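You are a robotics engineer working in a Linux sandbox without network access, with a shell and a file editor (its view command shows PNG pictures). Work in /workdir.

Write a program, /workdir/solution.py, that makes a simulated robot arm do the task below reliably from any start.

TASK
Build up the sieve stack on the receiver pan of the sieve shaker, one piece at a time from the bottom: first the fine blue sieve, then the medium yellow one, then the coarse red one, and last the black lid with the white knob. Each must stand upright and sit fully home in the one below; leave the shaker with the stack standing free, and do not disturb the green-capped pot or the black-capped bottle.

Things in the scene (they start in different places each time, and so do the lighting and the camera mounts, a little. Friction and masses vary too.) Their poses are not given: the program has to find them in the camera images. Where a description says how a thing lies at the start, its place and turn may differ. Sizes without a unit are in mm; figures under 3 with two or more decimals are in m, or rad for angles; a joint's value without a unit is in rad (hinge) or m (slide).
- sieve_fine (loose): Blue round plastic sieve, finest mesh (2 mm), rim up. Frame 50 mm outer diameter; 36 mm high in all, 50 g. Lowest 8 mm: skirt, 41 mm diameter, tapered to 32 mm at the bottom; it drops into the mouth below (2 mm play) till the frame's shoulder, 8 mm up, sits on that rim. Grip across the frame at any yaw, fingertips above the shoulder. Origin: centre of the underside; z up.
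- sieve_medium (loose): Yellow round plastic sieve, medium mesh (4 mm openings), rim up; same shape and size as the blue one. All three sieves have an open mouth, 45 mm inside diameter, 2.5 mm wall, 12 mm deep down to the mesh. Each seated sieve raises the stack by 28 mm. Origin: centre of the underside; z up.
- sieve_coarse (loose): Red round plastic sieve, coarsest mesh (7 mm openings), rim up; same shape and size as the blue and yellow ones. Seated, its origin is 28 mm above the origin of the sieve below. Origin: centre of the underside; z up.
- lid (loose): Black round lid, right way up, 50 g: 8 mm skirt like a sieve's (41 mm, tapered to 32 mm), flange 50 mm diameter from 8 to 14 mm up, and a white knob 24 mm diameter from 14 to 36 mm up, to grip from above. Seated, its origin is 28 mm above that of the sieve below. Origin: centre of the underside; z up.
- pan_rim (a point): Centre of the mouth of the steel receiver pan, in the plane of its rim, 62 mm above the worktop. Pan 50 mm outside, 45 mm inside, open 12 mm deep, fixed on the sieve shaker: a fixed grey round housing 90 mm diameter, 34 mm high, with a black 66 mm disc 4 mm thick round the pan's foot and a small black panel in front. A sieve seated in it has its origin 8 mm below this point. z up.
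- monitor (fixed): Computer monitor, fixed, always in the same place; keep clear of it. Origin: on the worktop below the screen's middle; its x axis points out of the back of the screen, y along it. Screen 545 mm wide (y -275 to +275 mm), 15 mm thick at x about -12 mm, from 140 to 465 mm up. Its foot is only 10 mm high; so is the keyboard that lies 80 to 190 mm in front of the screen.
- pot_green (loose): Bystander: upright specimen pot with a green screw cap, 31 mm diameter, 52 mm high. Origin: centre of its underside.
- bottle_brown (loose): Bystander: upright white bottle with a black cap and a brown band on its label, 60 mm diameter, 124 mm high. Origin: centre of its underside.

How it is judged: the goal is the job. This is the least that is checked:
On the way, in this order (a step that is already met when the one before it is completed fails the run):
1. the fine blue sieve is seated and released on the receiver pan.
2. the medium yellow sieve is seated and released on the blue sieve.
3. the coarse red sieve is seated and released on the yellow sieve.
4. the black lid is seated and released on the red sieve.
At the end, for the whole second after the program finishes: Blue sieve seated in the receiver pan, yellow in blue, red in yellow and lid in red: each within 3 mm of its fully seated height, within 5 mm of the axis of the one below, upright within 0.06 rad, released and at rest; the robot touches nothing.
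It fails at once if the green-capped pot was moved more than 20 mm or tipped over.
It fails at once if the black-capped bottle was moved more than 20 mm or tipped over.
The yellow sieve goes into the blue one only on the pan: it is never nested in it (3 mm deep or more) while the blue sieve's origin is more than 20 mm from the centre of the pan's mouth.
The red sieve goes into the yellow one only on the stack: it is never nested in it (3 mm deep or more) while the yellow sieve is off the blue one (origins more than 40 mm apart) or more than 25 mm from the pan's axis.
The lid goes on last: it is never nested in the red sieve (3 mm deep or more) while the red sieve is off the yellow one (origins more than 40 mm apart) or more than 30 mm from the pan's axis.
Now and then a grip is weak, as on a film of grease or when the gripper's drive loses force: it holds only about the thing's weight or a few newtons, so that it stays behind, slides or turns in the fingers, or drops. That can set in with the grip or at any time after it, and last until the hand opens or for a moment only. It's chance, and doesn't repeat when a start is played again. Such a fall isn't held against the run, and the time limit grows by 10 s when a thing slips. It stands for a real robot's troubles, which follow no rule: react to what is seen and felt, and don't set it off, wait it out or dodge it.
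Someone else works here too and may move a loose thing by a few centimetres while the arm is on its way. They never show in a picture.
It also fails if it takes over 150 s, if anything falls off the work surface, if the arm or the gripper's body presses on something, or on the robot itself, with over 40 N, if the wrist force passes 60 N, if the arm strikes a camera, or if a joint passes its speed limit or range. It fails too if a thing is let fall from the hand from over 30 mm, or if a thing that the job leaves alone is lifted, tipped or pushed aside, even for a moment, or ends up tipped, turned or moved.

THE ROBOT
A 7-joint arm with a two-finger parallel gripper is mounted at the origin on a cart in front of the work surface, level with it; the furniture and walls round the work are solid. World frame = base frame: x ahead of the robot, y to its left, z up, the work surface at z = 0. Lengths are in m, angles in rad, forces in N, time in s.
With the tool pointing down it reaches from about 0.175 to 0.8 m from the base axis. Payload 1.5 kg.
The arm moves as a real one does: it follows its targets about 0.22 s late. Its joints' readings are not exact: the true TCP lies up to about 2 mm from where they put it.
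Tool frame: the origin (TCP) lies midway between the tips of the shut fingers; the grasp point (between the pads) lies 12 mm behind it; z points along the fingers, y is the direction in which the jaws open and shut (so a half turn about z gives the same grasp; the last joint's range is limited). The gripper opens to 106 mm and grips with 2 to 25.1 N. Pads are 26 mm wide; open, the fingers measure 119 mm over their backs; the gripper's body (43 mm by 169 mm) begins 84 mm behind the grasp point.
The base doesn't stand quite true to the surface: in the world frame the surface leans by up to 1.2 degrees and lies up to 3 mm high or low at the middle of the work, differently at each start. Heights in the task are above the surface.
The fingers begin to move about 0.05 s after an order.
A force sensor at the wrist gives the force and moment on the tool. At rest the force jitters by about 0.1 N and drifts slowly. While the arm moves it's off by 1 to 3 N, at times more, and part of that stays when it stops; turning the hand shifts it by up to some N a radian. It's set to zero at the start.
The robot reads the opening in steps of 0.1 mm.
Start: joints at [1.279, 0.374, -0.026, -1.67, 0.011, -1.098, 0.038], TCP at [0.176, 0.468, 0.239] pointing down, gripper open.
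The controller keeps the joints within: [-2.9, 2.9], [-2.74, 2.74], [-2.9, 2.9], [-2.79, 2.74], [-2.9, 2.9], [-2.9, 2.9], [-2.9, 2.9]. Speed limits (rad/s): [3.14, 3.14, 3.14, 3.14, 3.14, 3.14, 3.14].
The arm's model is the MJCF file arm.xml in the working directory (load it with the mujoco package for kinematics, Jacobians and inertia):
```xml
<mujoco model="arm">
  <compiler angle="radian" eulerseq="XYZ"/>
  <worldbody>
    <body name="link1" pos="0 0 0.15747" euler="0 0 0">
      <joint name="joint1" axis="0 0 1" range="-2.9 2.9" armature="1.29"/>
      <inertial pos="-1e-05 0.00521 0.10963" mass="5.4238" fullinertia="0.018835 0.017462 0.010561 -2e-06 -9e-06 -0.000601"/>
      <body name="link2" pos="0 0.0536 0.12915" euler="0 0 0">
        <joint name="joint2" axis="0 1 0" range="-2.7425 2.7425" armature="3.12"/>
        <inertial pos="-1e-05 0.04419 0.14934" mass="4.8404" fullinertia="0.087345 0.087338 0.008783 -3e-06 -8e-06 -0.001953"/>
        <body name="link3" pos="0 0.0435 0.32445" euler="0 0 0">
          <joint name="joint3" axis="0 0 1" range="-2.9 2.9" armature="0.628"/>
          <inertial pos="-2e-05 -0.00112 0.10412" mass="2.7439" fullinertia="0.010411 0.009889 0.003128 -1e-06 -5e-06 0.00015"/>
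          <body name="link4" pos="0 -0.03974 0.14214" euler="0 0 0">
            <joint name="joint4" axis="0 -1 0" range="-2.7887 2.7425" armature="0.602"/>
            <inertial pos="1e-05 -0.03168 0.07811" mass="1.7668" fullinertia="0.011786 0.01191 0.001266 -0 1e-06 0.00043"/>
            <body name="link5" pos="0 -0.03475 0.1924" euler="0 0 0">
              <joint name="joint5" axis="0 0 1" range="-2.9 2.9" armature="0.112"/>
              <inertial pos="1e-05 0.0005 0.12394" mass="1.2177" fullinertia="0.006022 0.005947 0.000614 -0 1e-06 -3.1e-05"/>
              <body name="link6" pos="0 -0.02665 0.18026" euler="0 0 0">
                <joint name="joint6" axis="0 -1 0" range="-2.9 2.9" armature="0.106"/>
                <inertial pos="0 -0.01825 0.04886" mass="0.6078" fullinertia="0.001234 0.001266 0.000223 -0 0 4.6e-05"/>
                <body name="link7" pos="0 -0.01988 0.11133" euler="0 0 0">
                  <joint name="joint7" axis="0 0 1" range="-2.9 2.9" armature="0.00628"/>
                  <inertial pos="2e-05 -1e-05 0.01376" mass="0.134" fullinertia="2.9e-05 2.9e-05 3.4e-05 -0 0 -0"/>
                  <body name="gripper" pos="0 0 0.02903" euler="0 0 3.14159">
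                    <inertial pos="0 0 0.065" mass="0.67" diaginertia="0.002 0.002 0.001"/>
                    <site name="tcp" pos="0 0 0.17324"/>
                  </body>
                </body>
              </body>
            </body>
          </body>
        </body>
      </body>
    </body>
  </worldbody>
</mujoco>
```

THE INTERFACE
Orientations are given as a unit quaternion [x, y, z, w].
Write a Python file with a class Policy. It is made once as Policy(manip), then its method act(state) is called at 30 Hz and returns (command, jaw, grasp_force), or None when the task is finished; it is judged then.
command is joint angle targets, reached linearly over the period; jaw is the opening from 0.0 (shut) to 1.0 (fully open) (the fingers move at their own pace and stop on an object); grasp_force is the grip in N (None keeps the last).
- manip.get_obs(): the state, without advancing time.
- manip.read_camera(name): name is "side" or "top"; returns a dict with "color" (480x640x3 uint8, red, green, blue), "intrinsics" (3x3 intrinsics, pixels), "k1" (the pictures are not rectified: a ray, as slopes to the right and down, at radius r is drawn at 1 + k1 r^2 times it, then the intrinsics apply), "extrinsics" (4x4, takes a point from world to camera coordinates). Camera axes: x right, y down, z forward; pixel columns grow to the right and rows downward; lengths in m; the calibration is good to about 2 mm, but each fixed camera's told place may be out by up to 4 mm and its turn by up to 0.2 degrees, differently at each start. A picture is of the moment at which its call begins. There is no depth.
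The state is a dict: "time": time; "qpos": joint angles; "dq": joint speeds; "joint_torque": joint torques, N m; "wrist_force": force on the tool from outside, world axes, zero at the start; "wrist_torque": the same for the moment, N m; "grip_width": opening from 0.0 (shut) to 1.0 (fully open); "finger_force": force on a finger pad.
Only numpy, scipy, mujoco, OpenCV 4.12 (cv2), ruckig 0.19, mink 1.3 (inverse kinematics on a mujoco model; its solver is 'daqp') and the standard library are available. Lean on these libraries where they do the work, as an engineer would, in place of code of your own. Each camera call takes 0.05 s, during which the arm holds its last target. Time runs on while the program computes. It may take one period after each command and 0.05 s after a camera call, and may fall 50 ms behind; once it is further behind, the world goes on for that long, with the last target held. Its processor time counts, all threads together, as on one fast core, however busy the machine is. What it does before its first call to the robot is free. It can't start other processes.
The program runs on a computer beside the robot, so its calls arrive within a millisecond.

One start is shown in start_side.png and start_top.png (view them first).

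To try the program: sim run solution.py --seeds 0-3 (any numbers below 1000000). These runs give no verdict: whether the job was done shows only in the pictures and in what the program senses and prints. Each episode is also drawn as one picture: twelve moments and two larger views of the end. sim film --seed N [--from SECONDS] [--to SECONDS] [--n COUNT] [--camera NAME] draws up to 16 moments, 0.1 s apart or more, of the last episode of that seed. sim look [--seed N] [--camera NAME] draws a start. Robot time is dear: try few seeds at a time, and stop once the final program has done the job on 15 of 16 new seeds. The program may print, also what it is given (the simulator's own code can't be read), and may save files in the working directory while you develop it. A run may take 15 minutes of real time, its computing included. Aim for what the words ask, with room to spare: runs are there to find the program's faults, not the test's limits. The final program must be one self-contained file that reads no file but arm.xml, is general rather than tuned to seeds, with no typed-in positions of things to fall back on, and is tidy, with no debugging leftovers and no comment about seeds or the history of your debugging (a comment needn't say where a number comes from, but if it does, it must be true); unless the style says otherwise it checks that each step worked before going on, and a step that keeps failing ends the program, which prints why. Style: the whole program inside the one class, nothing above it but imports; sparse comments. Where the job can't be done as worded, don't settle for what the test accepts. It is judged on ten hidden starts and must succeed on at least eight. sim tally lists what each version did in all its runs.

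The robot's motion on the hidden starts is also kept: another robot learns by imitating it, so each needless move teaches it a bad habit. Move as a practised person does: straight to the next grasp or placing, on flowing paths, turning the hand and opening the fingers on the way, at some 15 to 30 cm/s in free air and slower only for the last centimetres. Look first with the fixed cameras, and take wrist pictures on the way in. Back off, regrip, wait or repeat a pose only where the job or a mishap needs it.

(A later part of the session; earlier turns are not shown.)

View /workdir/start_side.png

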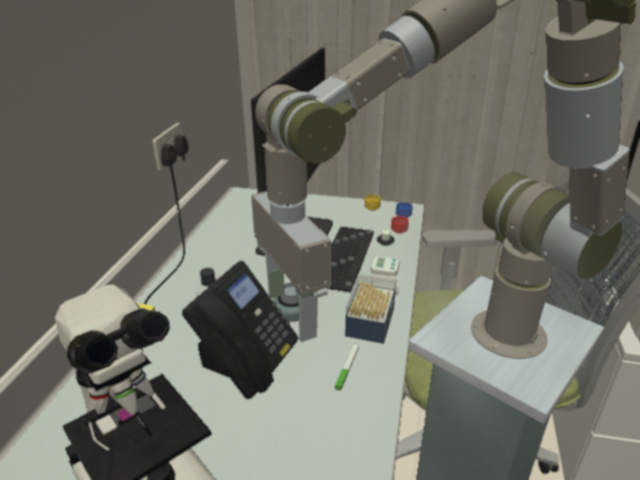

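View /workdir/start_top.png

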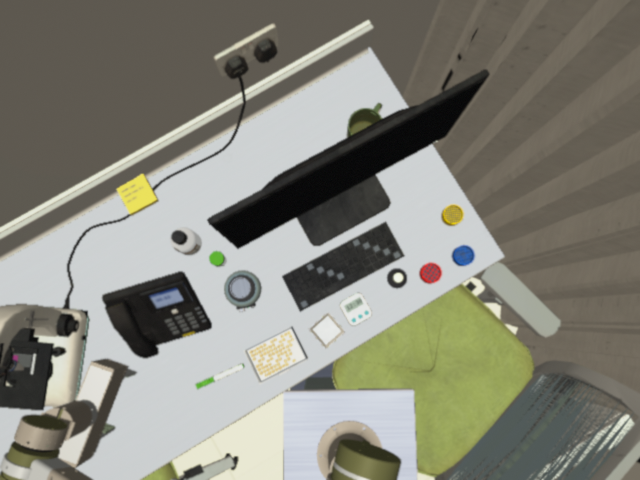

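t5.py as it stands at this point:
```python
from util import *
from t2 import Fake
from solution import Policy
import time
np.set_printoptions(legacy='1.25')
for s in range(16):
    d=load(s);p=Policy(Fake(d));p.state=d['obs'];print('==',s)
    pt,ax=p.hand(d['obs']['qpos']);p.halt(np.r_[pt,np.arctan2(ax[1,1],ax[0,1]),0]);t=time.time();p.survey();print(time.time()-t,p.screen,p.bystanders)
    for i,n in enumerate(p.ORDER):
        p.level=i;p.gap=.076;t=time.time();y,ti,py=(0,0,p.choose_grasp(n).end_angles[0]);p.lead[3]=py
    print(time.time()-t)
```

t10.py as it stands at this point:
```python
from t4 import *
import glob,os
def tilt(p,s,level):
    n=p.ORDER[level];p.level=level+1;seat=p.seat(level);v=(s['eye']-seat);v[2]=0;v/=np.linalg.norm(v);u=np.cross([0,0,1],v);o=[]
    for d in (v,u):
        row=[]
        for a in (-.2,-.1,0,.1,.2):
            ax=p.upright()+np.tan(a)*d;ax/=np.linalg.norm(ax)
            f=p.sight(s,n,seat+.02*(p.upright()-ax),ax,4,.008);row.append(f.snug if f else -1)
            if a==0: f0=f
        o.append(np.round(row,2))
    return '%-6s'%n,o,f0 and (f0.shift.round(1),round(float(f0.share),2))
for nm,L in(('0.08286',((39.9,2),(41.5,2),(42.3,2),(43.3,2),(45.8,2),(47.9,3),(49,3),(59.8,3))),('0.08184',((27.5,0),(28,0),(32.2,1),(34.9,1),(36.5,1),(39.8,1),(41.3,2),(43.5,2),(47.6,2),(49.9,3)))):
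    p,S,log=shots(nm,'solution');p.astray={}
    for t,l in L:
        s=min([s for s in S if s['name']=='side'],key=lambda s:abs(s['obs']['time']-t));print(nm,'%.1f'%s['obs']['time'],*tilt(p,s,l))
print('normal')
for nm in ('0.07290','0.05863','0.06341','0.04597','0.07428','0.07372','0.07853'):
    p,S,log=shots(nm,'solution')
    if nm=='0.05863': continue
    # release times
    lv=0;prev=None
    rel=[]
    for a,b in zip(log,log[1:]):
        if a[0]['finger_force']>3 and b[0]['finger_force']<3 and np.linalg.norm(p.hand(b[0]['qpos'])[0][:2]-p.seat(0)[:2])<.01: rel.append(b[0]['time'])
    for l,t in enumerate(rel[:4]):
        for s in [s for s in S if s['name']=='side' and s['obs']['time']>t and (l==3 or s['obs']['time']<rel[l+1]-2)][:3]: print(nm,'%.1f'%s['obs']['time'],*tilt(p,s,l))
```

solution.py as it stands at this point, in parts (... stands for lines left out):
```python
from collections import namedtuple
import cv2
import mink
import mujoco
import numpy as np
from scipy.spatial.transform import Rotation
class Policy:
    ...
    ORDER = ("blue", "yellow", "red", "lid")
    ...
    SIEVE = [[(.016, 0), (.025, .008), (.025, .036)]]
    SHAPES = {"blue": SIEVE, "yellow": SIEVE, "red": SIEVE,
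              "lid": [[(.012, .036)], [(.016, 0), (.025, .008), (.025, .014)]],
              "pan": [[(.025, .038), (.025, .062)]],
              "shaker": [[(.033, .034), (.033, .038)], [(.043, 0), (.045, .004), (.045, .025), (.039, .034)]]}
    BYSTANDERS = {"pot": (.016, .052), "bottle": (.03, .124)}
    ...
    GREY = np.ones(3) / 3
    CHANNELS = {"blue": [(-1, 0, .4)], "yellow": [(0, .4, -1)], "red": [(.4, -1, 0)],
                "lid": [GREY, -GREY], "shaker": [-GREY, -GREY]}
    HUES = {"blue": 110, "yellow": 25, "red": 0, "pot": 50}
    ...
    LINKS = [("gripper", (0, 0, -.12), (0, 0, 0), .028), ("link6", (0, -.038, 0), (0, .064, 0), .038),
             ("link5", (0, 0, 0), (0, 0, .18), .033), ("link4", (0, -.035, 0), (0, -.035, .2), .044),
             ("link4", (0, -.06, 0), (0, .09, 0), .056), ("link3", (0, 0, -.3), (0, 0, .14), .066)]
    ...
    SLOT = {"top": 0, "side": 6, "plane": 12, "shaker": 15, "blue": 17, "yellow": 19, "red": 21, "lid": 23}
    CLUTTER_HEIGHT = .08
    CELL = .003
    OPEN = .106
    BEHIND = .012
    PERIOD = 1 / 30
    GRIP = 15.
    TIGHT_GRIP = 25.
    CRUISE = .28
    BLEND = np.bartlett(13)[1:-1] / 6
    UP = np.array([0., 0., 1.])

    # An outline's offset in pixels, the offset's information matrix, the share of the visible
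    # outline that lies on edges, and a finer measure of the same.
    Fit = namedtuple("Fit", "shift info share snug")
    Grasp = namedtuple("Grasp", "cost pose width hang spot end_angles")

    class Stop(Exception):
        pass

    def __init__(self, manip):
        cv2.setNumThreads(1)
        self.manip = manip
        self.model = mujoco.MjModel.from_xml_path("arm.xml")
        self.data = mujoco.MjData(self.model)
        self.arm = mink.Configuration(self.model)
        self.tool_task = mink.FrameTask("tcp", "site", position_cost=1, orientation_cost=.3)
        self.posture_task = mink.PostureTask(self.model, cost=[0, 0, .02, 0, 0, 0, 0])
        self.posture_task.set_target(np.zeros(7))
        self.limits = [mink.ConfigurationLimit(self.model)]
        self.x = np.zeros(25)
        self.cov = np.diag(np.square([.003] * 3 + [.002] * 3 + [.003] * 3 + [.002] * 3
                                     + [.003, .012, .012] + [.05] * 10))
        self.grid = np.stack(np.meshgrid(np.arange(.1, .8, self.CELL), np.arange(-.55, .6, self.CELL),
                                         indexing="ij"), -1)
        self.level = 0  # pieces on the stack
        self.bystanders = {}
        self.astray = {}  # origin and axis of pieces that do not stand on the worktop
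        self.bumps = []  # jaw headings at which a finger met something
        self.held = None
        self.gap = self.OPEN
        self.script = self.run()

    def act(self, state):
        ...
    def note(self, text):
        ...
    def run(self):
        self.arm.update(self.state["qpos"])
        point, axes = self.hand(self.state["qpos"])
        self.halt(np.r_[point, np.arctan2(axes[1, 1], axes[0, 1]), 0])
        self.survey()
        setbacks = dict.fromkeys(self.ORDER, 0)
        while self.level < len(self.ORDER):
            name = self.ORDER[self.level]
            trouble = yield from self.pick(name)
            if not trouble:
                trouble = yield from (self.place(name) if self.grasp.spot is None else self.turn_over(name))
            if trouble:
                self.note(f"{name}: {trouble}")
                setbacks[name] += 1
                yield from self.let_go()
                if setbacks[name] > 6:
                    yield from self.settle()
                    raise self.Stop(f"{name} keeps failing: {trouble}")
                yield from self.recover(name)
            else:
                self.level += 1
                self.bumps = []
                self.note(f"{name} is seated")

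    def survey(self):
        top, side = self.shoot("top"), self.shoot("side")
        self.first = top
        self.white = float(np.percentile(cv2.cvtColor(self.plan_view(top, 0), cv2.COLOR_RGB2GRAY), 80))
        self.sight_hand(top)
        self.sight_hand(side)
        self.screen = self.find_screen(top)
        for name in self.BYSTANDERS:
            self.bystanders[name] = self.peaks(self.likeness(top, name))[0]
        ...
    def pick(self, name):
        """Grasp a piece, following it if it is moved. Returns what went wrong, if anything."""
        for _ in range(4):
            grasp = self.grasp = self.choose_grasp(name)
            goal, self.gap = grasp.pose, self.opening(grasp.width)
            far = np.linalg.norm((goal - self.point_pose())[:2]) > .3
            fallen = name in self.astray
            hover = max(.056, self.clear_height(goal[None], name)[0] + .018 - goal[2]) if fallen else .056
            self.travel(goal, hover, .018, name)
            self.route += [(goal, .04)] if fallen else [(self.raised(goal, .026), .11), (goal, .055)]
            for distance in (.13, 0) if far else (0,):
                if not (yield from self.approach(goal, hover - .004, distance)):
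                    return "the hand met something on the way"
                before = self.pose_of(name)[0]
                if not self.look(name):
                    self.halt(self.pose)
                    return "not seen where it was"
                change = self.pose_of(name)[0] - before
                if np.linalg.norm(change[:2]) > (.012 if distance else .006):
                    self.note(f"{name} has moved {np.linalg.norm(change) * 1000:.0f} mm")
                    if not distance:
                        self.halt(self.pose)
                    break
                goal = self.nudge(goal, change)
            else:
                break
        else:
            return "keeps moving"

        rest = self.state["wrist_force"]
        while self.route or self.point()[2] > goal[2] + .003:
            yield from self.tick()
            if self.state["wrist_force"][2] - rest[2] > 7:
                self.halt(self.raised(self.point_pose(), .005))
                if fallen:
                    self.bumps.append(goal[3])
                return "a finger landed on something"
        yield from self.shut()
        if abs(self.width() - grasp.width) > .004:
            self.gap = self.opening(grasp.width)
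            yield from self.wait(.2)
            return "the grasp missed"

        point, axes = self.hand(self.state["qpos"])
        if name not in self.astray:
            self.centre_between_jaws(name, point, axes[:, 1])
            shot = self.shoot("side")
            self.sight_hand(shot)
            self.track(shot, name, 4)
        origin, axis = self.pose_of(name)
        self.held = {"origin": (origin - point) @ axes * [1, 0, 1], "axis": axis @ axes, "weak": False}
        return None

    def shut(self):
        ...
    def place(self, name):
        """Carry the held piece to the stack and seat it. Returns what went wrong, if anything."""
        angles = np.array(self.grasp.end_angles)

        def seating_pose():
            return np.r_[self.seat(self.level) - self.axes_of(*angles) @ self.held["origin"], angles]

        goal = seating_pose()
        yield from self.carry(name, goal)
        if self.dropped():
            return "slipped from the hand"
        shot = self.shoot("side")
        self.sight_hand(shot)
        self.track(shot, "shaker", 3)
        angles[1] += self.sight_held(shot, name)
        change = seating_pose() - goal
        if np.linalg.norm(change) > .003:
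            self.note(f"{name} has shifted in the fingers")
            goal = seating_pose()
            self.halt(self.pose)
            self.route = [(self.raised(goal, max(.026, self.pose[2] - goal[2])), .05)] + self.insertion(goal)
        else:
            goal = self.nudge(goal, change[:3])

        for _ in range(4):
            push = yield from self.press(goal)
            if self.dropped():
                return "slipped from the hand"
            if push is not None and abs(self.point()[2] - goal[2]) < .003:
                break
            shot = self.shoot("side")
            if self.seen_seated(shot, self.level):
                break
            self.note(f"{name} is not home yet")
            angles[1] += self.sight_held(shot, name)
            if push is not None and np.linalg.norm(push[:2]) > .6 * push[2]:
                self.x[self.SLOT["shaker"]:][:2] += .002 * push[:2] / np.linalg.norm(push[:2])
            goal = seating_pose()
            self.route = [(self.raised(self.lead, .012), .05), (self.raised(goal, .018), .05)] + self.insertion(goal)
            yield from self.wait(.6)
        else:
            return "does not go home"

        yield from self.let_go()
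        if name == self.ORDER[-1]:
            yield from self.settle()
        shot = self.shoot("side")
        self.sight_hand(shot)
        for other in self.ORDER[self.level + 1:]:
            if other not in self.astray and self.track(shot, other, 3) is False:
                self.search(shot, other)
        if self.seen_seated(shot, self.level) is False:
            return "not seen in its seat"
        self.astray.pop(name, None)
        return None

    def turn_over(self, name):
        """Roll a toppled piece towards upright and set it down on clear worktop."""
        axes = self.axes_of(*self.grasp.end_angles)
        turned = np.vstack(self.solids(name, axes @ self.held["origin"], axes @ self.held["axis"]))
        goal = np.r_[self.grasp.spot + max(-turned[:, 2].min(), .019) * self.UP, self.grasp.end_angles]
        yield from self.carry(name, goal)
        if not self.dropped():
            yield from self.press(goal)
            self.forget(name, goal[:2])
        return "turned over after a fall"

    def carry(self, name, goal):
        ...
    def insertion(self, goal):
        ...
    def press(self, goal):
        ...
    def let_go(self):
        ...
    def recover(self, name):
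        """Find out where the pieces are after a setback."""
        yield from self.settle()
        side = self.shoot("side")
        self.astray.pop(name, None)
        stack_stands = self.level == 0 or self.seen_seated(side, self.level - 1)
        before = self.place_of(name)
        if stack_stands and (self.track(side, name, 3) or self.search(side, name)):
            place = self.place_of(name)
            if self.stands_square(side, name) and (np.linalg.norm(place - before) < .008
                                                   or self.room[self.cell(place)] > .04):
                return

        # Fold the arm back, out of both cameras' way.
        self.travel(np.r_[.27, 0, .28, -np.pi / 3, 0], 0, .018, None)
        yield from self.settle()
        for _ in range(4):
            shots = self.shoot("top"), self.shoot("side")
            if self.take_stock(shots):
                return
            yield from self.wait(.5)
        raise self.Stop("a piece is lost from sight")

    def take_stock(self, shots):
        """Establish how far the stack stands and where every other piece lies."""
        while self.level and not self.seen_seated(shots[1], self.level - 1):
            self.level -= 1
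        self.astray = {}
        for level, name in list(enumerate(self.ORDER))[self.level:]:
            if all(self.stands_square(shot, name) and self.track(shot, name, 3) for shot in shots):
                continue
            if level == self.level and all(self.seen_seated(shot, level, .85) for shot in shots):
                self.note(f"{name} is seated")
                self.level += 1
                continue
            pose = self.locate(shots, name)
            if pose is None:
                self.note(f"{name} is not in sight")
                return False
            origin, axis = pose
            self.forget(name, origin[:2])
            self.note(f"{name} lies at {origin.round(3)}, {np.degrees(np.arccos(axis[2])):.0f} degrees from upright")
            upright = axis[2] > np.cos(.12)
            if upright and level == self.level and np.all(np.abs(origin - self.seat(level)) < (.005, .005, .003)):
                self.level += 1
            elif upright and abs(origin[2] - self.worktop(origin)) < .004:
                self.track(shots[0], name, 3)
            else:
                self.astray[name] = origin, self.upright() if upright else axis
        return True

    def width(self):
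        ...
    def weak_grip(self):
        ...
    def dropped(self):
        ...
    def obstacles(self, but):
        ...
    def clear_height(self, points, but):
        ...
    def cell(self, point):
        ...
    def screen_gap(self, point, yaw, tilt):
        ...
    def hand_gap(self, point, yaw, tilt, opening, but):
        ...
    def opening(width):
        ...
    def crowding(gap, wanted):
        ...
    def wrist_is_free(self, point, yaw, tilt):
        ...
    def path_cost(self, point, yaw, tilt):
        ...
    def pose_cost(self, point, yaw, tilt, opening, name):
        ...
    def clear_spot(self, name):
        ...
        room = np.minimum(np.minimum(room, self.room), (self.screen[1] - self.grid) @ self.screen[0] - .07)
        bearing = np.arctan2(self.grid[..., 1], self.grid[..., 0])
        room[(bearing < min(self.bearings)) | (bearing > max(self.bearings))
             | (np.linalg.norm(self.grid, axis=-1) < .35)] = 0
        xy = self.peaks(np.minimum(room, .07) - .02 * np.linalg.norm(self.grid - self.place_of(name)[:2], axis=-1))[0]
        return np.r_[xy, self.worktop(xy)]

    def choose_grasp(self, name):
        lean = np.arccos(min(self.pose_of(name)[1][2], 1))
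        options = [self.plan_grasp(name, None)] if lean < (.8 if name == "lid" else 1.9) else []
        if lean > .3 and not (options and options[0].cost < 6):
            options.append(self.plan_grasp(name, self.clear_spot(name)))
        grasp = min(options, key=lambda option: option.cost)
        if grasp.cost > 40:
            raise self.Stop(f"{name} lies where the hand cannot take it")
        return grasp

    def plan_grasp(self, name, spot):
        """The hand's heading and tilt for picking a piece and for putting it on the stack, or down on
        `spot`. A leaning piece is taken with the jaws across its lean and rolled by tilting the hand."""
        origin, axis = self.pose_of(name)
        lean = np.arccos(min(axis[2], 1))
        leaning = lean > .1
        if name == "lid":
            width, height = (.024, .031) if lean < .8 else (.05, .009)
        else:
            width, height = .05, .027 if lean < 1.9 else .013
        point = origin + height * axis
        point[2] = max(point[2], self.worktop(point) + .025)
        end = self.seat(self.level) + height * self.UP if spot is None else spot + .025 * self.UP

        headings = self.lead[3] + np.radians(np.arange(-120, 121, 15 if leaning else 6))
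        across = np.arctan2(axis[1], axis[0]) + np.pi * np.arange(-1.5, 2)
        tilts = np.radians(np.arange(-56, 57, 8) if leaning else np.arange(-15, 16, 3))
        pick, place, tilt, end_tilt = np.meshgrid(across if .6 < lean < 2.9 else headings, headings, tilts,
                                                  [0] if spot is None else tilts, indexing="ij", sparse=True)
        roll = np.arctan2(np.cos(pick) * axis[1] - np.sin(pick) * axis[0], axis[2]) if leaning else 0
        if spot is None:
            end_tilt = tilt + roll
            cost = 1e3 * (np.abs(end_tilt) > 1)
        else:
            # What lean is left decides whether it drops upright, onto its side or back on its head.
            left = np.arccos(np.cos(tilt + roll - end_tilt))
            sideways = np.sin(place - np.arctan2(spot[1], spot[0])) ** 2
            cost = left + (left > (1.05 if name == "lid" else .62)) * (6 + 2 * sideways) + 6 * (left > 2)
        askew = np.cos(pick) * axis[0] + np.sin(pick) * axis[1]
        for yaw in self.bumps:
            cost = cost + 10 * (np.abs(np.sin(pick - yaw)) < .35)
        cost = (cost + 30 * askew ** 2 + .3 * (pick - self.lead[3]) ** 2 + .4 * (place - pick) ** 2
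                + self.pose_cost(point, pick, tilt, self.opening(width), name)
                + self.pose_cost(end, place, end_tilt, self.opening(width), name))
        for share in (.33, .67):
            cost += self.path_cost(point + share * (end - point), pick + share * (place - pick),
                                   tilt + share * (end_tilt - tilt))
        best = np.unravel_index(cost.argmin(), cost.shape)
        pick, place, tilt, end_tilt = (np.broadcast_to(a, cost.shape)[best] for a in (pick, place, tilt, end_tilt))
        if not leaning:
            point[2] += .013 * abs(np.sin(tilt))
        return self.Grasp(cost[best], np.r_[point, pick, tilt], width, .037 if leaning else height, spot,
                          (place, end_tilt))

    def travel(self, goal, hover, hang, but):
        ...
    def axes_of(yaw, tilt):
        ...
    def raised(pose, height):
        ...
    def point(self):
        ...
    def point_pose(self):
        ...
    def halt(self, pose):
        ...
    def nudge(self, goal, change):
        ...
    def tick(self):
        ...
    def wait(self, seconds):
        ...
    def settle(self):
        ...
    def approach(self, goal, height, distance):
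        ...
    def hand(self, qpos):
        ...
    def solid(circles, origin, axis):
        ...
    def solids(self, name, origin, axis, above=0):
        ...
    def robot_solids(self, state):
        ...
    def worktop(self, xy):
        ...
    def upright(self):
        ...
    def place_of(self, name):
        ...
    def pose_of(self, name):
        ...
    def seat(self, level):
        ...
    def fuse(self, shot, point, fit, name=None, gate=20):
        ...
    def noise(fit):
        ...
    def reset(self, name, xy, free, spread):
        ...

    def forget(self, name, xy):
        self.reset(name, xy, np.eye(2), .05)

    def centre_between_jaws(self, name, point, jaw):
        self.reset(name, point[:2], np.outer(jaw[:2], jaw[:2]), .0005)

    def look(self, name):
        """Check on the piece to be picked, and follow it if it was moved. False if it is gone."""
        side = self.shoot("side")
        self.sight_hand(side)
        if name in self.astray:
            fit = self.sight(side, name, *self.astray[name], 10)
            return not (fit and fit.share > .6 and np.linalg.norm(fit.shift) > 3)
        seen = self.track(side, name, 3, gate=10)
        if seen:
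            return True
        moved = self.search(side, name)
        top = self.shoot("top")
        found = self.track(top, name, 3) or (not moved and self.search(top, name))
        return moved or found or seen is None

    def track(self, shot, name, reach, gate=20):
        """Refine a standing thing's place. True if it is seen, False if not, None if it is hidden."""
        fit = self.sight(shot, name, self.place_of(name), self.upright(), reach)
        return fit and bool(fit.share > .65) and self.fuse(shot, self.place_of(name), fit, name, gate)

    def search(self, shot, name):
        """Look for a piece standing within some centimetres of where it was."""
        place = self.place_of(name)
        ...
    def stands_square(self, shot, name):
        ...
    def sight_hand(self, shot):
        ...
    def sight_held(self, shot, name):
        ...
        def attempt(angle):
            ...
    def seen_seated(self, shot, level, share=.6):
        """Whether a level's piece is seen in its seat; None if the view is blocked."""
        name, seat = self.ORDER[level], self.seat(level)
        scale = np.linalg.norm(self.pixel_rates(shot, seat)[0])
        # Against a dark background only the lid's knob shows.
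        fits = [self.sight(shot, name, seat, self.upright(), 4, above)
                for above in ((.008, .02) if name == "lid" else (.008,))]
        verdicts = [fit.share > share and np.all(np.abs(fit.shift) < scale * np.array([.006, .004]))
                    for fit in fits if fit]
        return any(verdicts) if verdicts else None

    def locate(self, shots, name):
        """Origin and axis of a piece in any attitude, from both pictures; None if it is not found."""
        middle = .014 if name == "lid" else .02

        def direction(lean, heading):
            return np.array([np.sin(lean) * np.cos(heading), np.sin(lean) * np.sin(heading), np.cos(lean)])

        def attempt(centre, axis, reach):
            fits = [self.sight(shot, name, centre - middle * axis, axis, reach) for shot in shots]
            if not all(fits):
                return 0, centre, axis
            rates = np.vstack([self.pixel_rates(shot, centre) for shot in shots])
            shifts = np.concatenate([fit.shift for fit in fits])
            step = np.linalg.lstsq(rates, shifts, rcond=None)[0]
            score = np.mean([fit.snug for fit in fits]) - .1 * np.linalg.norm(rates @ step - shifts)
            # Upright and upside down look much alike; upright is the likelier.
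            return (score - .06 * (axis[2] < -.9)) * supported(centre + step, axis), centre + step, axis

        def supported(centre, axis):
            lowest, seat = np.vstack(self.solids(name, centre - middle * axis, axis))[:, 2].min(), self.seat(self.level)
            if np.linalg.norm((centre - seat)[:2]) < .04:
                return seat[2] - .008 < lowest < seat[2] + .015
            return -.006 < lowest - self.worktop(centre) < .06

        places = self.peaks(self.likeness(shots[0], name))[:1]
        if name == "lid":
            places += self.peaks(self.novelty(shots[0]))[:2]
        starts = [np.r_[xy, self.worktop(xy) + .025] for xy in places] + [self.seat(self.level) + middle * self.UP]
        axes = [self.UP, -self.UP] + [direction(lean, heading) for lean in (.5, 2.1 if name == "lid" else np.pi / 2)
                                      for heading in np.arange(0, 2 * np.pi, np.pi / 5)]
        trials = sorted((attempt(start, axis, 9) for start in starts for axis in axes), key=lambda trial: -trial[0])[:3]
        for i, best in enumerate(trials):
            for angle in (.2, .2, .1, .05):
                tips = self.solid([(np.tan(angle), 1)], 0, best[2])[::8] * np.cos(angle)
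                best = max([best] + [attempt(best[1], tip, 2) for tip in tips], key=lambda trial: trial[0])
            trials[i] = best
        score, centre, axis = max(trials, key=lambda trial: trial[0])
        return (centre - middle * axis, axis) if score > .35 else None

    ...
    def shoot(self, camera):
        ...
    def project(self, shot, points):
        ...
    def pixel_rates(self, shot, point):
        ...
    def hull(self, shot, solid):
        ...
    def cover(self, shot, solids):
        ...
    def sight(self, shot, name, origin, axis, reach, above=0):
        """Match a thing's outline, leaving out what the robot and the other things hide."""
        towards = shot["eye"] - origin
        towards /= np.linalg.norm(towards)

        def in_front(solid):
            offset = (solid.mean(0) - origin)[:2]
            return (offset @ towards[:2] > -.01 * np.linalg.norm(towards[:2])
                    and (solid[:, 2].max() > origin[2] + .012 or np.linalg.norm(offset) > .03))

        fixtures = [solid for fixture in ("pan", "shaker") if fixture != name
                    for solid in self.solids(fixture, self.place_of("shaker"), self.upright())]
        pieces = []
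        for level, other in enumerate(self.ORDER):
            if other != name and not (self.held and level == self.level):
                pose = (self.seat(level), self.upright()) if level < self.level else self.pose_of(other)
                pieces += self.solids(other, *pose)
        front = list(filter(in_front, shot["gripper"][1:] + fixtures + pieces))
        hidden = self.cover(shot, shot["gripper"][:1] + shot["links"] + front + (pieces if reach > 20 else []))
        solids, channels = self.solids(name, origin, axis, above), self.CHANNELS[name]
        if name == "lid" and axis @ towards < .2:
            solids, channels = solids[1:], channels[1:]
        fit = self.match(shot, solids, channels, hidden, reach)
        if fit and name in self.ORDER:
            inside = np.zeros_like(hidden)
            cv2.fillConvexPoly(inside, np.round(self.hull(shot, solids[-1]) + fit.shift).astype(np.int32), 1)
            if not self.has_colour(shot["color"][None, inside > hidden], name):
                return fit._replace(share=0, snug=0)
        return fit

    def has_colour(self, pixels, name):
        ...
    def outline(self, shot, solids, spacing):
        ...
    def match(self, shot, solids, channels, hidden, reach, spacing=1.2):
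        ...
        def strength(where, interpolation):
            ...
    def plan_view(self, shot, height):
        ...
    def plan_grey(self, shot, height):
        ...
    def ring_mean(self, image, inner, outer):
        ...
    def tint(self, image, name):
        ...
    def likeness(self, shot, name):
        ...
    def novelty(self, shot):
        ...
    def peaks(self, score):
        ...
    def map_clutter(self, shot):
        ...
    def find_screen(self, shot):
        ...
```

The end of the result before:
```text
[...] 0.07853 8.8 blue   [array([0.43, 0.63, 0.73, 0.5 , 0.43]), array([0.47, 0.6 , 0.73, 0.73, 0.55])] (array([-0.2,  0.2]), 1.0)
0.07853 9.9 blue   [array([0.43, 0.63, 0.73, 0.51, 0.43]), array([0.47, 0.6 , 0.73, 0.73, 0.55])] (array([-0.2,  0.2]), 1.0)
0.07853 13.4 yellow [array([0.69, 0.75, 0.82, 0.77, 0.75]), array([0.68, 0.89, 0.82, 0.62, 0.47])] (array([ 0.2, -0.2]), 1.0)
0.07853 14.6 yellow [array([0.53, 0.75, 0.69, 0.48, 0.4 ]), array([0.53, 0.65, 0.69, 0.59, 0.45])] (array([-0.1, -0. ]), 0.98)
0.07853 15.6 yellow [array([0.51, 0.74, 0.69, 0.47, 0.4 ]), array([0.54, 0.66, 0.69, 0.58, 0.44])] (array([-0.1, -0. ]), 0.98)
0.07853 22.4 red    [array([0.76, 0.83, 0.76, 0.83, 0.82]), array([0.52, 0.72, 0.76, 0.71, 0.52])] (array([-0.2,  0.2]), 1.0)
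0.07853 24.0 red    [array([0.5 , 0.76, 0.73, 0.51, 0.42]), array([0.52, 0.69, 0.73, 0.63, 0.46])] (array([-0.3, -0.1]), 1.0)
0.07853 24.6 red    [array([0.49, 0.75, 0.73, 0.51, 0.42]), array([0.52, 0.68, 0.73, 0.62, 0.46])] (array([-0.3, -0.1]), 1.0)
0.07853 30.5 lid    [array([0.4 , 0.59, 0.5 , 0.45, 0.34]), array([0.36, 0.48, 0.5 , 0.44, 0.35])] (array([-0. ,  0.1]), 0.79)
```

```bash
cd /workdir && cp solution.py sol_v11.py && sed -e '/^def tilt/,/^    return/d' t10.py > t11.py && python - <<'E'
s=open('/workdir/t11.py').read()
s=s.replace("import glob,os\n",'''import glob,os,time
def tilt(p,s,level):
    n=p.ORDER[level];p.level=level+1;seat=p.seat(level);o=[]
    if n=='lid': return [n]
    f0=p.sight(s,n,seat,p.upright(),4,.008)
    if not f0: return n,None
    t=time.process_time()
    for a in (.15,.2):
        r=[]
        for ax in p.solid([(a,1)],0,p.upright())[::4]:
            ax/=np.linalg.norm(ax)
            f=p.sight(s,n,seat+.02*(p.upright()-ax),ax,2,.008);r.append(f.snug if f else 0)
        o.append(round(float(f0.snug-max(r)),2))
    return '%-6s'%n,round(float(f0.snug),2),o,round(float(f0.info.trace())),'%.0f ms'%((time.process_time()-t)*500)
''')
open('/workdir/t11.py','w').write(s)
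E
python t11.py | grep -v lid
```

```text
0.08286 39.9 red    0.42 [-0.32, -0.28] 32 17 ms
0.08286 41.6 red    0.43 [-0.32, -0.28] 33 15 ms
0.08286 42.1 red    0.43 [-0.31, -0.27] 32 16 ms
0.08286 43.2 red    0.43 [-0.31, -0.26] 32 17 ms
0.08286 45.8 red    0.43 [-0.31, -0.27] 33 16 ms
0.08184 27.3 blue   0.79 [0.19, 0.26] 53 17 ms
0.08184 28.4 blue   0.8 [0.18, 0.25] 53 15 ms
0.08184 32.2 yellow 0.64 [-0.05, -0.01] 43 15 ms
0.08184 34.9 yellow 0.64 [-0.04, -0.0] 44 16 ms
0.08184 36.5 yellow 0.63 [-0.04, -0.01] 43 16 ms
0.08184 39.8 yellow 0.64 [-0.04, -0.01] 43 15 ms
0.08184 41.3 red    0.74 [-0.05, -0.04] 40 15 ms
0.08184 43.7 red    0.59 [-0.22, -0.15] 44 16 ms
0.08184 47.6 red    0.58 [-0.23, -0.17] 43 16 ms
normal
0.07290 9.6 blue   0.9 [0.21, 0.29] 31 15 ms
0.07290 11.8 blue   0.87 [0.24, 0.3] 62 16 ms
0.07290 12.9 blue   0.88 [0.24, 0.29] 62 15 ms
0.07290 17.2 yellow 0.78 [0.05, 0.09] 32 15 ms
0.07290 19.2 yellow 0.81 [0.24, 0.33] 58 15 ms
0.07290 20.2 yellow 0.81 [0.25, 0.32] 58 17 ms
0.07290 24.3 red    0.85 [0.16, 0.22] 27 16 ms
0.07290 26.6 red    0.76 [0.17, 0.21] 55 15 ms
0.07290 27.7 red    0.76 [0.17, 0.21] 55 15 ms
0.06341 7.6 blue   0.88 [0.06, 0.12] 16 16 ms
0.06341 8.7 blue   0.69 [0.02, 0.1] 35 17 ms
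0.06341 9.6 blue   0.69 [0.03, 0.09] 35 17 ms
0.06341 12.8 yellow 0.75 [-0.03, 0.01] 21 16 ms
0.06341 15.1 yellow 0.7 [0.08, 0.16] 36 16 ms
0.06341 16.1 yellow 0.71 [0.09, 0.17] 36 17 ms
0.06341 20.7 red    0.74 [-0.03, -0.04] 25 16 ms
0.06341 22.0 red    0.77 [0.09, 0.16] 39 18 ms
0.06341 23.0 red    0.76 [0.1, 0.16] 38 15 ms
0.04597 9.2 blue   0.82 [-0.0, -0.01] 33 17 ms
0.04597 11.2 blue   0.83 [0.2, 0.24] 57 16 ms
0.04597 12.3 blue   0.82 [0.17, 0.23] 56 15 ms
0.04597 16.3 yellow 0.83 [0.02, 0.05] 33 16 ms
0.04597 18.8 yellow 0.78 [0.17, 0.24] 54 15 ms
0.04597 19.8 yellow 0.78 [0.16, 0.24] 53 15 ms
0.04597 24.3 red    0.76 [0.04, 0.07] 32 16 ms
0.04597 26.4 red    0.8 [0.26, 0.29] 56 16 ms
0.04597 27.5 red    0.81 [0.26, 0.3] 56 17 ms
0.07428 7.7 blue   0.83 [-0.01, 0.05] 22 17 ms
0.07428 8.9 blue   0.81 [0.14, 0.26] 40 17 ms
0.07428 9.9 blue   0.79 [0.12, 0.23] 39 16 ms
0.07428 13.5 yellow 0.73 [-0.04, -0.01] 20 21 ms
0.07428 15.7 yellow 0.83 [0.08, 0.18] 22 20 ms
0.07428 16.8 yellow None
0.07428 21.2 red    0.85 [0.02, 0.03] 23 15 ms
0.07428 22.7 red    0.88 [0.18, 0.27] 42 16 ms
0.07428 23.7 red    0.88 [0.2, 0.29] 42 16 ms
0.07372 9.3 blue   0.82 [0.02, 0.08] 27 16 ms
0.07372 11.2 blue   0.81 [0.15, 0.24] 52 15 ms
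0.07372 12.3 blue   0.81 [0.15, 0.23] 52 16 ms
0.07372 16.2 yellow 0.8 [0.03, 0.05] 30 15 ms
0.07372 18.6 yellow 0.78 [0.17, 0.26] 53 16 ms
0.07372 19.6 yellow 0.78 [0.17, 0.27] 53 18 ms
0.07372 24.1 red    0.77 [0.02, 0.02] 29 16 ms
0.07372 26.5 red    0.82 [0.21, 0.28] 52 15 ms
0.07372 27.6 red    0.81 [0.21, 0.27] 52 15 ms
0.07853 7.7 blue   0.8 [0.07, 0.16] 21 16 ms
0.07853 8.8 blue   0.73 [0.1, 0.18] 38 16 ms
0.07853 9.9 blue   0.73 [0.1, 0.17] 37 18 ms
0.07853 13.4 yellow 0.82 [-0.01, 0.05] 31 17 ms
0.07853 14.6 yellow 0.69 [-0.02, 0.06] 36 16 ms
0.07853 15.6 yellow 0.69 [-0.02, 0.06] 36 16 ms
0.07853 22.4 red    0.75 [-0.06, -0.05] 26 18 ms
0.07853 24.0 red    0.73 [0.05, 0.16] 38 17 ms
0.07853 24.6 red    0.73 [0.05, 0.16] 38 17 ms
```

```bash
cd /workdir && python - <<'E'
s=open('solution.py').read()
def rep(a,b):
    global s
    assert s.count(a)==1,(s.count(a),a)
    s=s.replace(a,b)
rep('''            name = self.ORDER[self.level]
            trouble = yield from self.pick(name)
            if not trouble:
                trouble = yield from (self.place(name) if self.grasp.spot is None else self.turn_over(name))
''','''            name = max(self.astray, key=lambda other: self.astray[other][0][2], default=self.ORDER[self.level])
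            trouble = yield from self.pick(name)
            if not trouble:
                trouble = yield from (self.set_down(name) if name in self.astray else self.place(name))
''')
rep('''            else:
                self.level += 1
                self.bumps = []
''','''            else:
                self.bumps = []
''')
rep('''            grasp = self.grasp = self.choose_grasp(name)
''','''            grasp = self.grasp = self.plan_grasp(name)
''')
rep('''                if not self.look(name):
                    self.halt(self.pose)
                    return "not seen where it was"
''','''                trouble = self.look(name)
                if trouble:
                    self.halt(self.pose)
                    return trouble
''')
rep('''        self.held = {"origin": (origin - point) @ axes * [1, 0, 1], "axis": axis @ axes, "weak": False}
''','''        self.held = {"name": name, "origin": (origin - point) @ axes * [1, 0, 1], "axis": axis @ axes, "weak": False}
''')
rep('''        if name == self.ORDER[-1]:
            yield from self.settle()
        shot = self.shoot("side")
        self.sight_hand(shot)
        for other in self.ORDER[self.level + 1:]:
            if other not in self.astray and self.track(shot, other, 3) is False:
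                self.search(shot, other)
        if self.seen_seated(shot, self.level) is False:
            return "not seen in its seat"
        self.astray.pop(name, None)
        return None

    def turn_over(self, name):
        """Roll a toppled piece towards upright and set it down on clear worktop."""
''','''        self.level += 1
        if name == self.ORDER[-1]:
            yield from self.settle()
        shot = self.shoot("side")
        self.sight_hand(shot)
        for other in self.ORDER[self.level:]:
            if self.track(shot, other, 3) is False:
                self.search(shot, other)
        return "not seen in its seat" if self.seen_seated(shot, self.level - 1) is False else None

    def set_down(self, name):
        """Roll a stray piece towards upright and set it down on clear worktop."""
''')
rep('return "turned over after a fall"','return "set down to be taken afresh"')
rep('''        self.astray.pop(name, None)
        stack_stands = self.level == 0 or self.seen_seated(side, self.level - 1)
        before = self.place_of(name)
        if stack_stands and (self.track(side, name, 3) or self.search(side, name)):
''','''        self.astray.pop(name, None)
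        loose = name in self.ORDER[self.level:]
        stack_stands = self.level == 0 or self.seen_seated(side, self.level - 1)
        before = self.place_of(name)
        if loose and stack_stands and (self.track(side, name, 3) or self.search(side, name)):
''')
rep('''            if level == self.level and all(self.seen_seated(shot, level, .85) for shot in shots):
''','''            if (level == self.level and name != "lid" and not self.wedged(shots[1], level, 1)
                    and all(self.seen_seated(shot, level, .85) for shot in shots)):
''')
rep('''            if upright and level == self.level and np.all(np.abs(origin - self.seat(level)) < (.005, .005, .003)):
                self.level += 1
            elif upright and''','''            if upright and''')
a=s.index('    def choose_grasp'); b=s.index('        origin, axis = self.pose_of(name)\n        lean = np.arccos(min(axis[2], 1))')
s=s[:a]+'''    def plan_grasp(self, name):
        """The hand's heading and tilt for picking a piece and for putting it on the stack or, if it is astray,
        on a clear spot. A leaning piece is taken with the jaws across its lean and rolled by tilting the hand."""
        spot = self.clear_spot(name) if name in self.astray else None
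'''+s[b:]
rep('''            end_tilt = tilt + roll
            cost = 1e3 * (np.abs(end_tilt) > 1)
''','''            end_tilt, cost = tilt, 0
''')
rep('''        best = np.unravel_index(cost.argmin(), cost.shape)
''','''        if cost.min() > 40:
            raise self.Stop(f"{name} lies where the hand cannot take it")
        best = np.unravel_index(cost.argmin(), cost.shape)
''')
rep('''        return self.Grasp(cost[best], np.r_[point, pick, tilt], width, .037 if leaning else height, spot,
                          (place, end_tilt))
''','''        return self.Grasp(np.r_[point, pick, tilt], width, .037 if leaning else height, spot, (place, end_tilt))
''')
rep('"cost pose width hang spot end_angles"','"pose width hang spot end_angles"')
a=s.index('    def look(self'); b=s.index('    def track(self')
s=s[:a]+'''    def look(self, name):
        """Check on the stack and on the piece to be picked, following it if it was moved. Returns what is amiss."""
        side = self.shoot("side")
        self.sight_hand(side)
        if name in self.astray:
            fit = self.sight(side, name, *self.astray[name], 10)
            return "has rolled on" if fit and fit.share > .6 and np.linalg.norm(fit.shift) > 3 else None
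        if self.level and self.wedged(side, self.level - 1):
            return "the sieve below sits askew"
        seen = self.track(side, name, 3, gate=10)
        if seen:
            return None
        moved = self.search(side, name)
        top = self.shoot("top")
        found = self.track(top, name, 3) or (not moved and self.search(top, name))
        return None if moved or found or seen is None else "not seen where it was"

'''+s[b:]
rep('''        return any(verdicts) if verdicts else None
''','''        return (any(verdicts) and not self.wedged(shot, level)) if verdicts else None

    def wedged(self, shot, level, good_enough=.67):
        """Whether, seen from the side, a sieve's outline fits as well leaning in its seat as upright."""
        name, middle = self.ORDER[level], self.seat(level) + .02 * self.upright()

        def snug(axis):
            fit = self.sight(shot, name, middle - .02 * axis / np.linalg.norm(axis), axis, 3, .008)
            return fit.snug if fit else 0

        if name == "lid" or shot["name"] != "side":
            return False
        upright = snug(self.upright())
        leaning = self.solid([(.2, 1)], 0, self.upright())[::4]
        return 0 < upright < good_enough and max(map(snug, leaning)) > upright - .03
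''')
rep('''        middle = .014 if name == "lid" else .02
''','''        middle = .014 if name == "lid" else .02
        seats = [self.seat(level) for level in range(self.level, self.ORDER.index(name) + 1)]
''')
rep('''            lowest, seat = np.vstack(self.solids(name, centre - middle * axis, axis))[:, 2].min(), self.seat(self.level)
            if np.linalg.norm((centre - seat)[:2]) < .04:
                return seat[2] - .008 < lowest < seat[2] + .015
''','''            lowest = np.vstack(self.solids(name, centre - middle * axis, axis))[:, 2].min()
            if np.linalg.norm((centre - seats[0])[:2]) < .04:
                return any(-.008 < lowest - seat[2] < .015 for seat in seats)
''')
rep('''        seats = [self.seat(level) for level in range(self.level, self.ORDER.index(name) + 1)]
''','''        on_stack = sum(np.linalg.norm((origin - self.seat(0))[:2]) < .02 for origin, _ in self.astray.values())
        seat = self.seat(self.level + on_stack)
''')
rep('''            if np.linalg.norm((centre - seats[0])[:2]) < .04:
                return any(-.008 < lowest - seat[2] < .015 for seat in seats)
''','''            if np.linalg.norm((centre - seat)[:2]) < .04:
                return -.008 < lowest - seat[2] < .015
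''')
rep('[self.seat(self.level) + middle * self.UP]','[seat + middle * self.UP]')
rep('''            if other != name and not (self.held and level == self.level):
''','''            if other != name and not (self.held and self.held["name"] == other):
''')
open('solution.py','w').write(s)
E
awk 'length>120' solution.py; grep -n "choose_grasp\|\.cost" *.py | grep -v "^sol_v\|^dev\|^exp"; sed -n 305,362p solution.py
```

```text
t5.py:10:        p.level=i;p.gap=.076;t=time.time();y,ti,py=(0,0,p.choose_grasp(n).end_angles[0]);p.lead[3]=py
t9.py:16:        try: g=p.choose_grasp(n)
        self.route = [(self.raised(self.lead, .055), .14)]
        while self.route:
            yield from self.tick()

    def recover(self, name):
        """Find out where the pieces are after a setback."""
        yield from self.settle()
        side = self.shoot("side")
        self.astray.pop(name, None)
        loose = name in self.ORDER[self.level:]
        stack_stands = self.level == 0 or self.seen_seated(side, self.level - 1)
        before = self.place_of(name)
        if loose and stack_stands and (self.track(side, name, 3) or self.search(side, name)):
            place = self.place_of(name)
            if self.stands_square(side, name) and (np.linalg.norm(place - before) < .008
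                                                   or self.room[self.cell(place)] > .04):
                return

        # Fold the arm back, out of both cameras' way.
        self.travel(np.r_[.27, 0, .28, -np.pi / 3, 0], 0, .018, None)
        yield from self.settle()
        for _ in range(4):
            shots = self.shoot("top"), self.shoot("side")
            if self.take_stock(shots):
                return
            yield from self.wait(.5)
        raise self.Stop("a piece is lost from sight")

    def take_stock(self, shots):
        """Establish how far the stack stands and where every other piece lies."""
        while self.level and not self.seen_seated(shots[1], self.level - 1):
            self.level -= 1
        self.astray = {}
        for level, name in list(enumerate(self.ORDER))[self.level:]:
            if all(self.stands_square(shot, name) and self.track(shot, name, 3) for shot in shots):
                continue
            if (level == self.level and name != "lid" and not self.wedged(shots[1], level, 1)
                    and all(self.seen_seated(shot, level, .85) for shot in shots)):
                self.note(f"{name} is seated")
                self.level += 1
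                continue
            pose = self.locate(shots, name)
            if pose is None:
                self.note(f"{name} is not in sight")
                return False
            origin, axis = pose
            self.forget(name, origin[:2])
            self.note(f"{name} lies at {origin.round(3)}, {np.degrees(np.arccos(axis[2])):.0f} degrees from upright")
            upright = axis[2] > np.cos(.12)
            if upright and abs(origin[2] - self.worktop(origin)) < .004:
                self.track(shots[0], name, 3)
            else:
                self.astray[name] = origin, self.upright() if upright else axis
        return True

    def width(self):
        return self.state["grip_width"] * self.OPEN
```

```bash
cd /workdir && sed -i 's/choose_grasp/plan_grasp/' t5.py t9.py && python t5.py 2>&1 | tail -5 && python mk.py solution.py 1 && sim run dev.py --seeds 13-14
```

```text
0.18644475936889648 (array([0.8805, 0.474 ]), array([ 0.6133, -0.0011])) {'pot': array([0.463, 0.299]), 'bottle': array([0.565, 0.428])}
0.015607118606567383
== 15
0.19147086143493652 (array([0.884 , 0.4676]), array([ 0.6334, -0.0439])) {'pot': array([0.487, 0.383]), 'bottle': array([0.589, 0.389])}
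0.016297578811645508
seed 13: ran (62.7 s, 1.58 s of it while the program computed)
  peaks (forces smoothed over 0.04 s; joint_speed as a share of its limit): {'wrist_N': 9.77, 'joint_speed': 0.57}; upsets: ['sieve_fine was moved 32 mm at 2.2 s']
  printed:
      2.6 s: blue has moved 33 mm
       7.96 touch [ 0.0003  0.0001 -0.0006] [-2.3694 -0.3449 10.6856]
      8.5 s: blue is seated
       15.78 touch [ 0.0003  0.0001 -0.0004] [-1.997  -0.762   9.8732]
     16.3 s: yellow is seated
       21.01 TEST DROP [ 0.5086 -0.1884  0.1036]
       21.07 pad 0.0 w 50.2 [ 0.5056 -0.1797  0.1054]
     21.3 s: red: slipped from the hand
     23.8 s: red lies at [ 0.496 -0.158  0.023], 90 degrees from upright
       27.88 pad 15.0 w 50.3 [ 0.507  -0.1824  0.0239]
       31.68 touch [ 0.0001 -0.0013  0.0005] [-0.3017  0.4432  6.7106]
     31.7 s: red: set down to be taken afresh
       39.48 touch [0.0002 0.0003 0.0001] [-2.0826  0.038   9.394 ]
     40.0 s: red is seated
       44.21 TEST DROP [ 0.5317 -0.1793  0.0932]
       44.27 pad 0.0 w 24.3 [ 0.5287 -0.1722  0.0964]
     44.5 s: lid: slipped from the hand
     47.0 s: lid lies at [ 0.514 -0.135  0.008], 31 degrees from upright
       51.35 pad 15.0 w 23.5 [ 0.5221 -0.1495  0.0354]
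       53.42 touch [ 0.0003 -0.0003  0.0013] [-1.1262  0.5087  5.9766]
     53.4 s: lid: set down to be taken afresh
       60.25 touch [ 0.0003  0.0002 -0.0012] [-1.796  -0.5124  8.1422]
     61.4 s: lid is seated
    log 0.08286
seed 14: ran (69.14 s, 3.98 s of it while the program computed)
  peaks (forces smoothed over 0.04 s; joint_speed as a share of its limit): {'wrist_N': 22.61, 'joint_speed': 0.53}
  printed:
       5.97 TEST DROP [ 0.4664 -0.1866  0.0941]
       6.03 pad 0.3 w 50.9 [ 0.4645 -0.1776  0.0948]
      6.2 s: blue: slipped from the hand
      8.7 s: blue lies at [ 0.5   -0.05   0.008], 10 degrees from upright
       12.62 pad 15.0 w 48.8 [ 0.4962 -0.0469  0.0351]
       15.53 touch [ 0.0002 -0.0001 -0.0043] [-0.3169  0.6326  3.5131]
     15.5 s: blue: set down to be taken afresh
       21.76 touch [0.0003 0.0001 0.0031] [-2.1389 -0.4948 11.6333]
     22.3 s: blue is seated
       27.48 TEST DROP [0.3953 0.0374 0.1312]
       27.54 pad 0.0 w 49.9 [0.3941 0.0466 0.1319]
     27.7 s: yellow: slipped from the hand
     30.4 s: yellow lies at [0.433 0.037 0.012], 38 degrees from upright
       34.35 pad 14.6 w 51.9 [0.4233 0.0502 0.0336]
       37.78 touch [ 0.0002  0.0003 -0.0048] [-0.9024  1.1638  4.3575]
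     37.8 s: yellow: set down to be taken afresh
     41.2 s: yellow lies at [ 0.539 -0.166  0.025], 90 degrees from upright
       49.52 touch [ 0.0005 -0.0013  0.0034] [-1.1322  0.2295  6.3674]
     49.5 s: yellow: set down to be taken afresh
       56.05 touch [0.001  0.0001 0.0141] [-5.0902 -1.562  23.815 ]
     56.0 s: yellow is not home yet
       57.10 touch [0.0008 0.0007 0.0148] [-5.1255 -0.6992 23.3477]
     57.1 s: yellow is not home yet
       58.15 touch [0.0009 0.0008 0.0151] [-4.7185 -0.5554 24.1035]
     58.1 s: yellow is not home yet
       59.20 touch [0.001  0.0006 0.0152] [-5.0627 -0.9016 24.8519]
     59.2 s: yellow is not home yet
     59.9 s: yellow: does not go home
     63.5 s: blue is not in sight
     64.6 s: blue is not in sight
     65.6 s: blue is not in sight
     66.7 s: blue is not in sight
    Stopped: a piece is lost from sight
    log 0.08184
seed 13 drawn, picture: /workdir/pics/film_53_13.png
seed 14 drawn, picture: /workdir/pics/film_53_14.png
2 run
```

View /workdir/pics/film_53_14.png

View /workdir/pics/film_53_13.png

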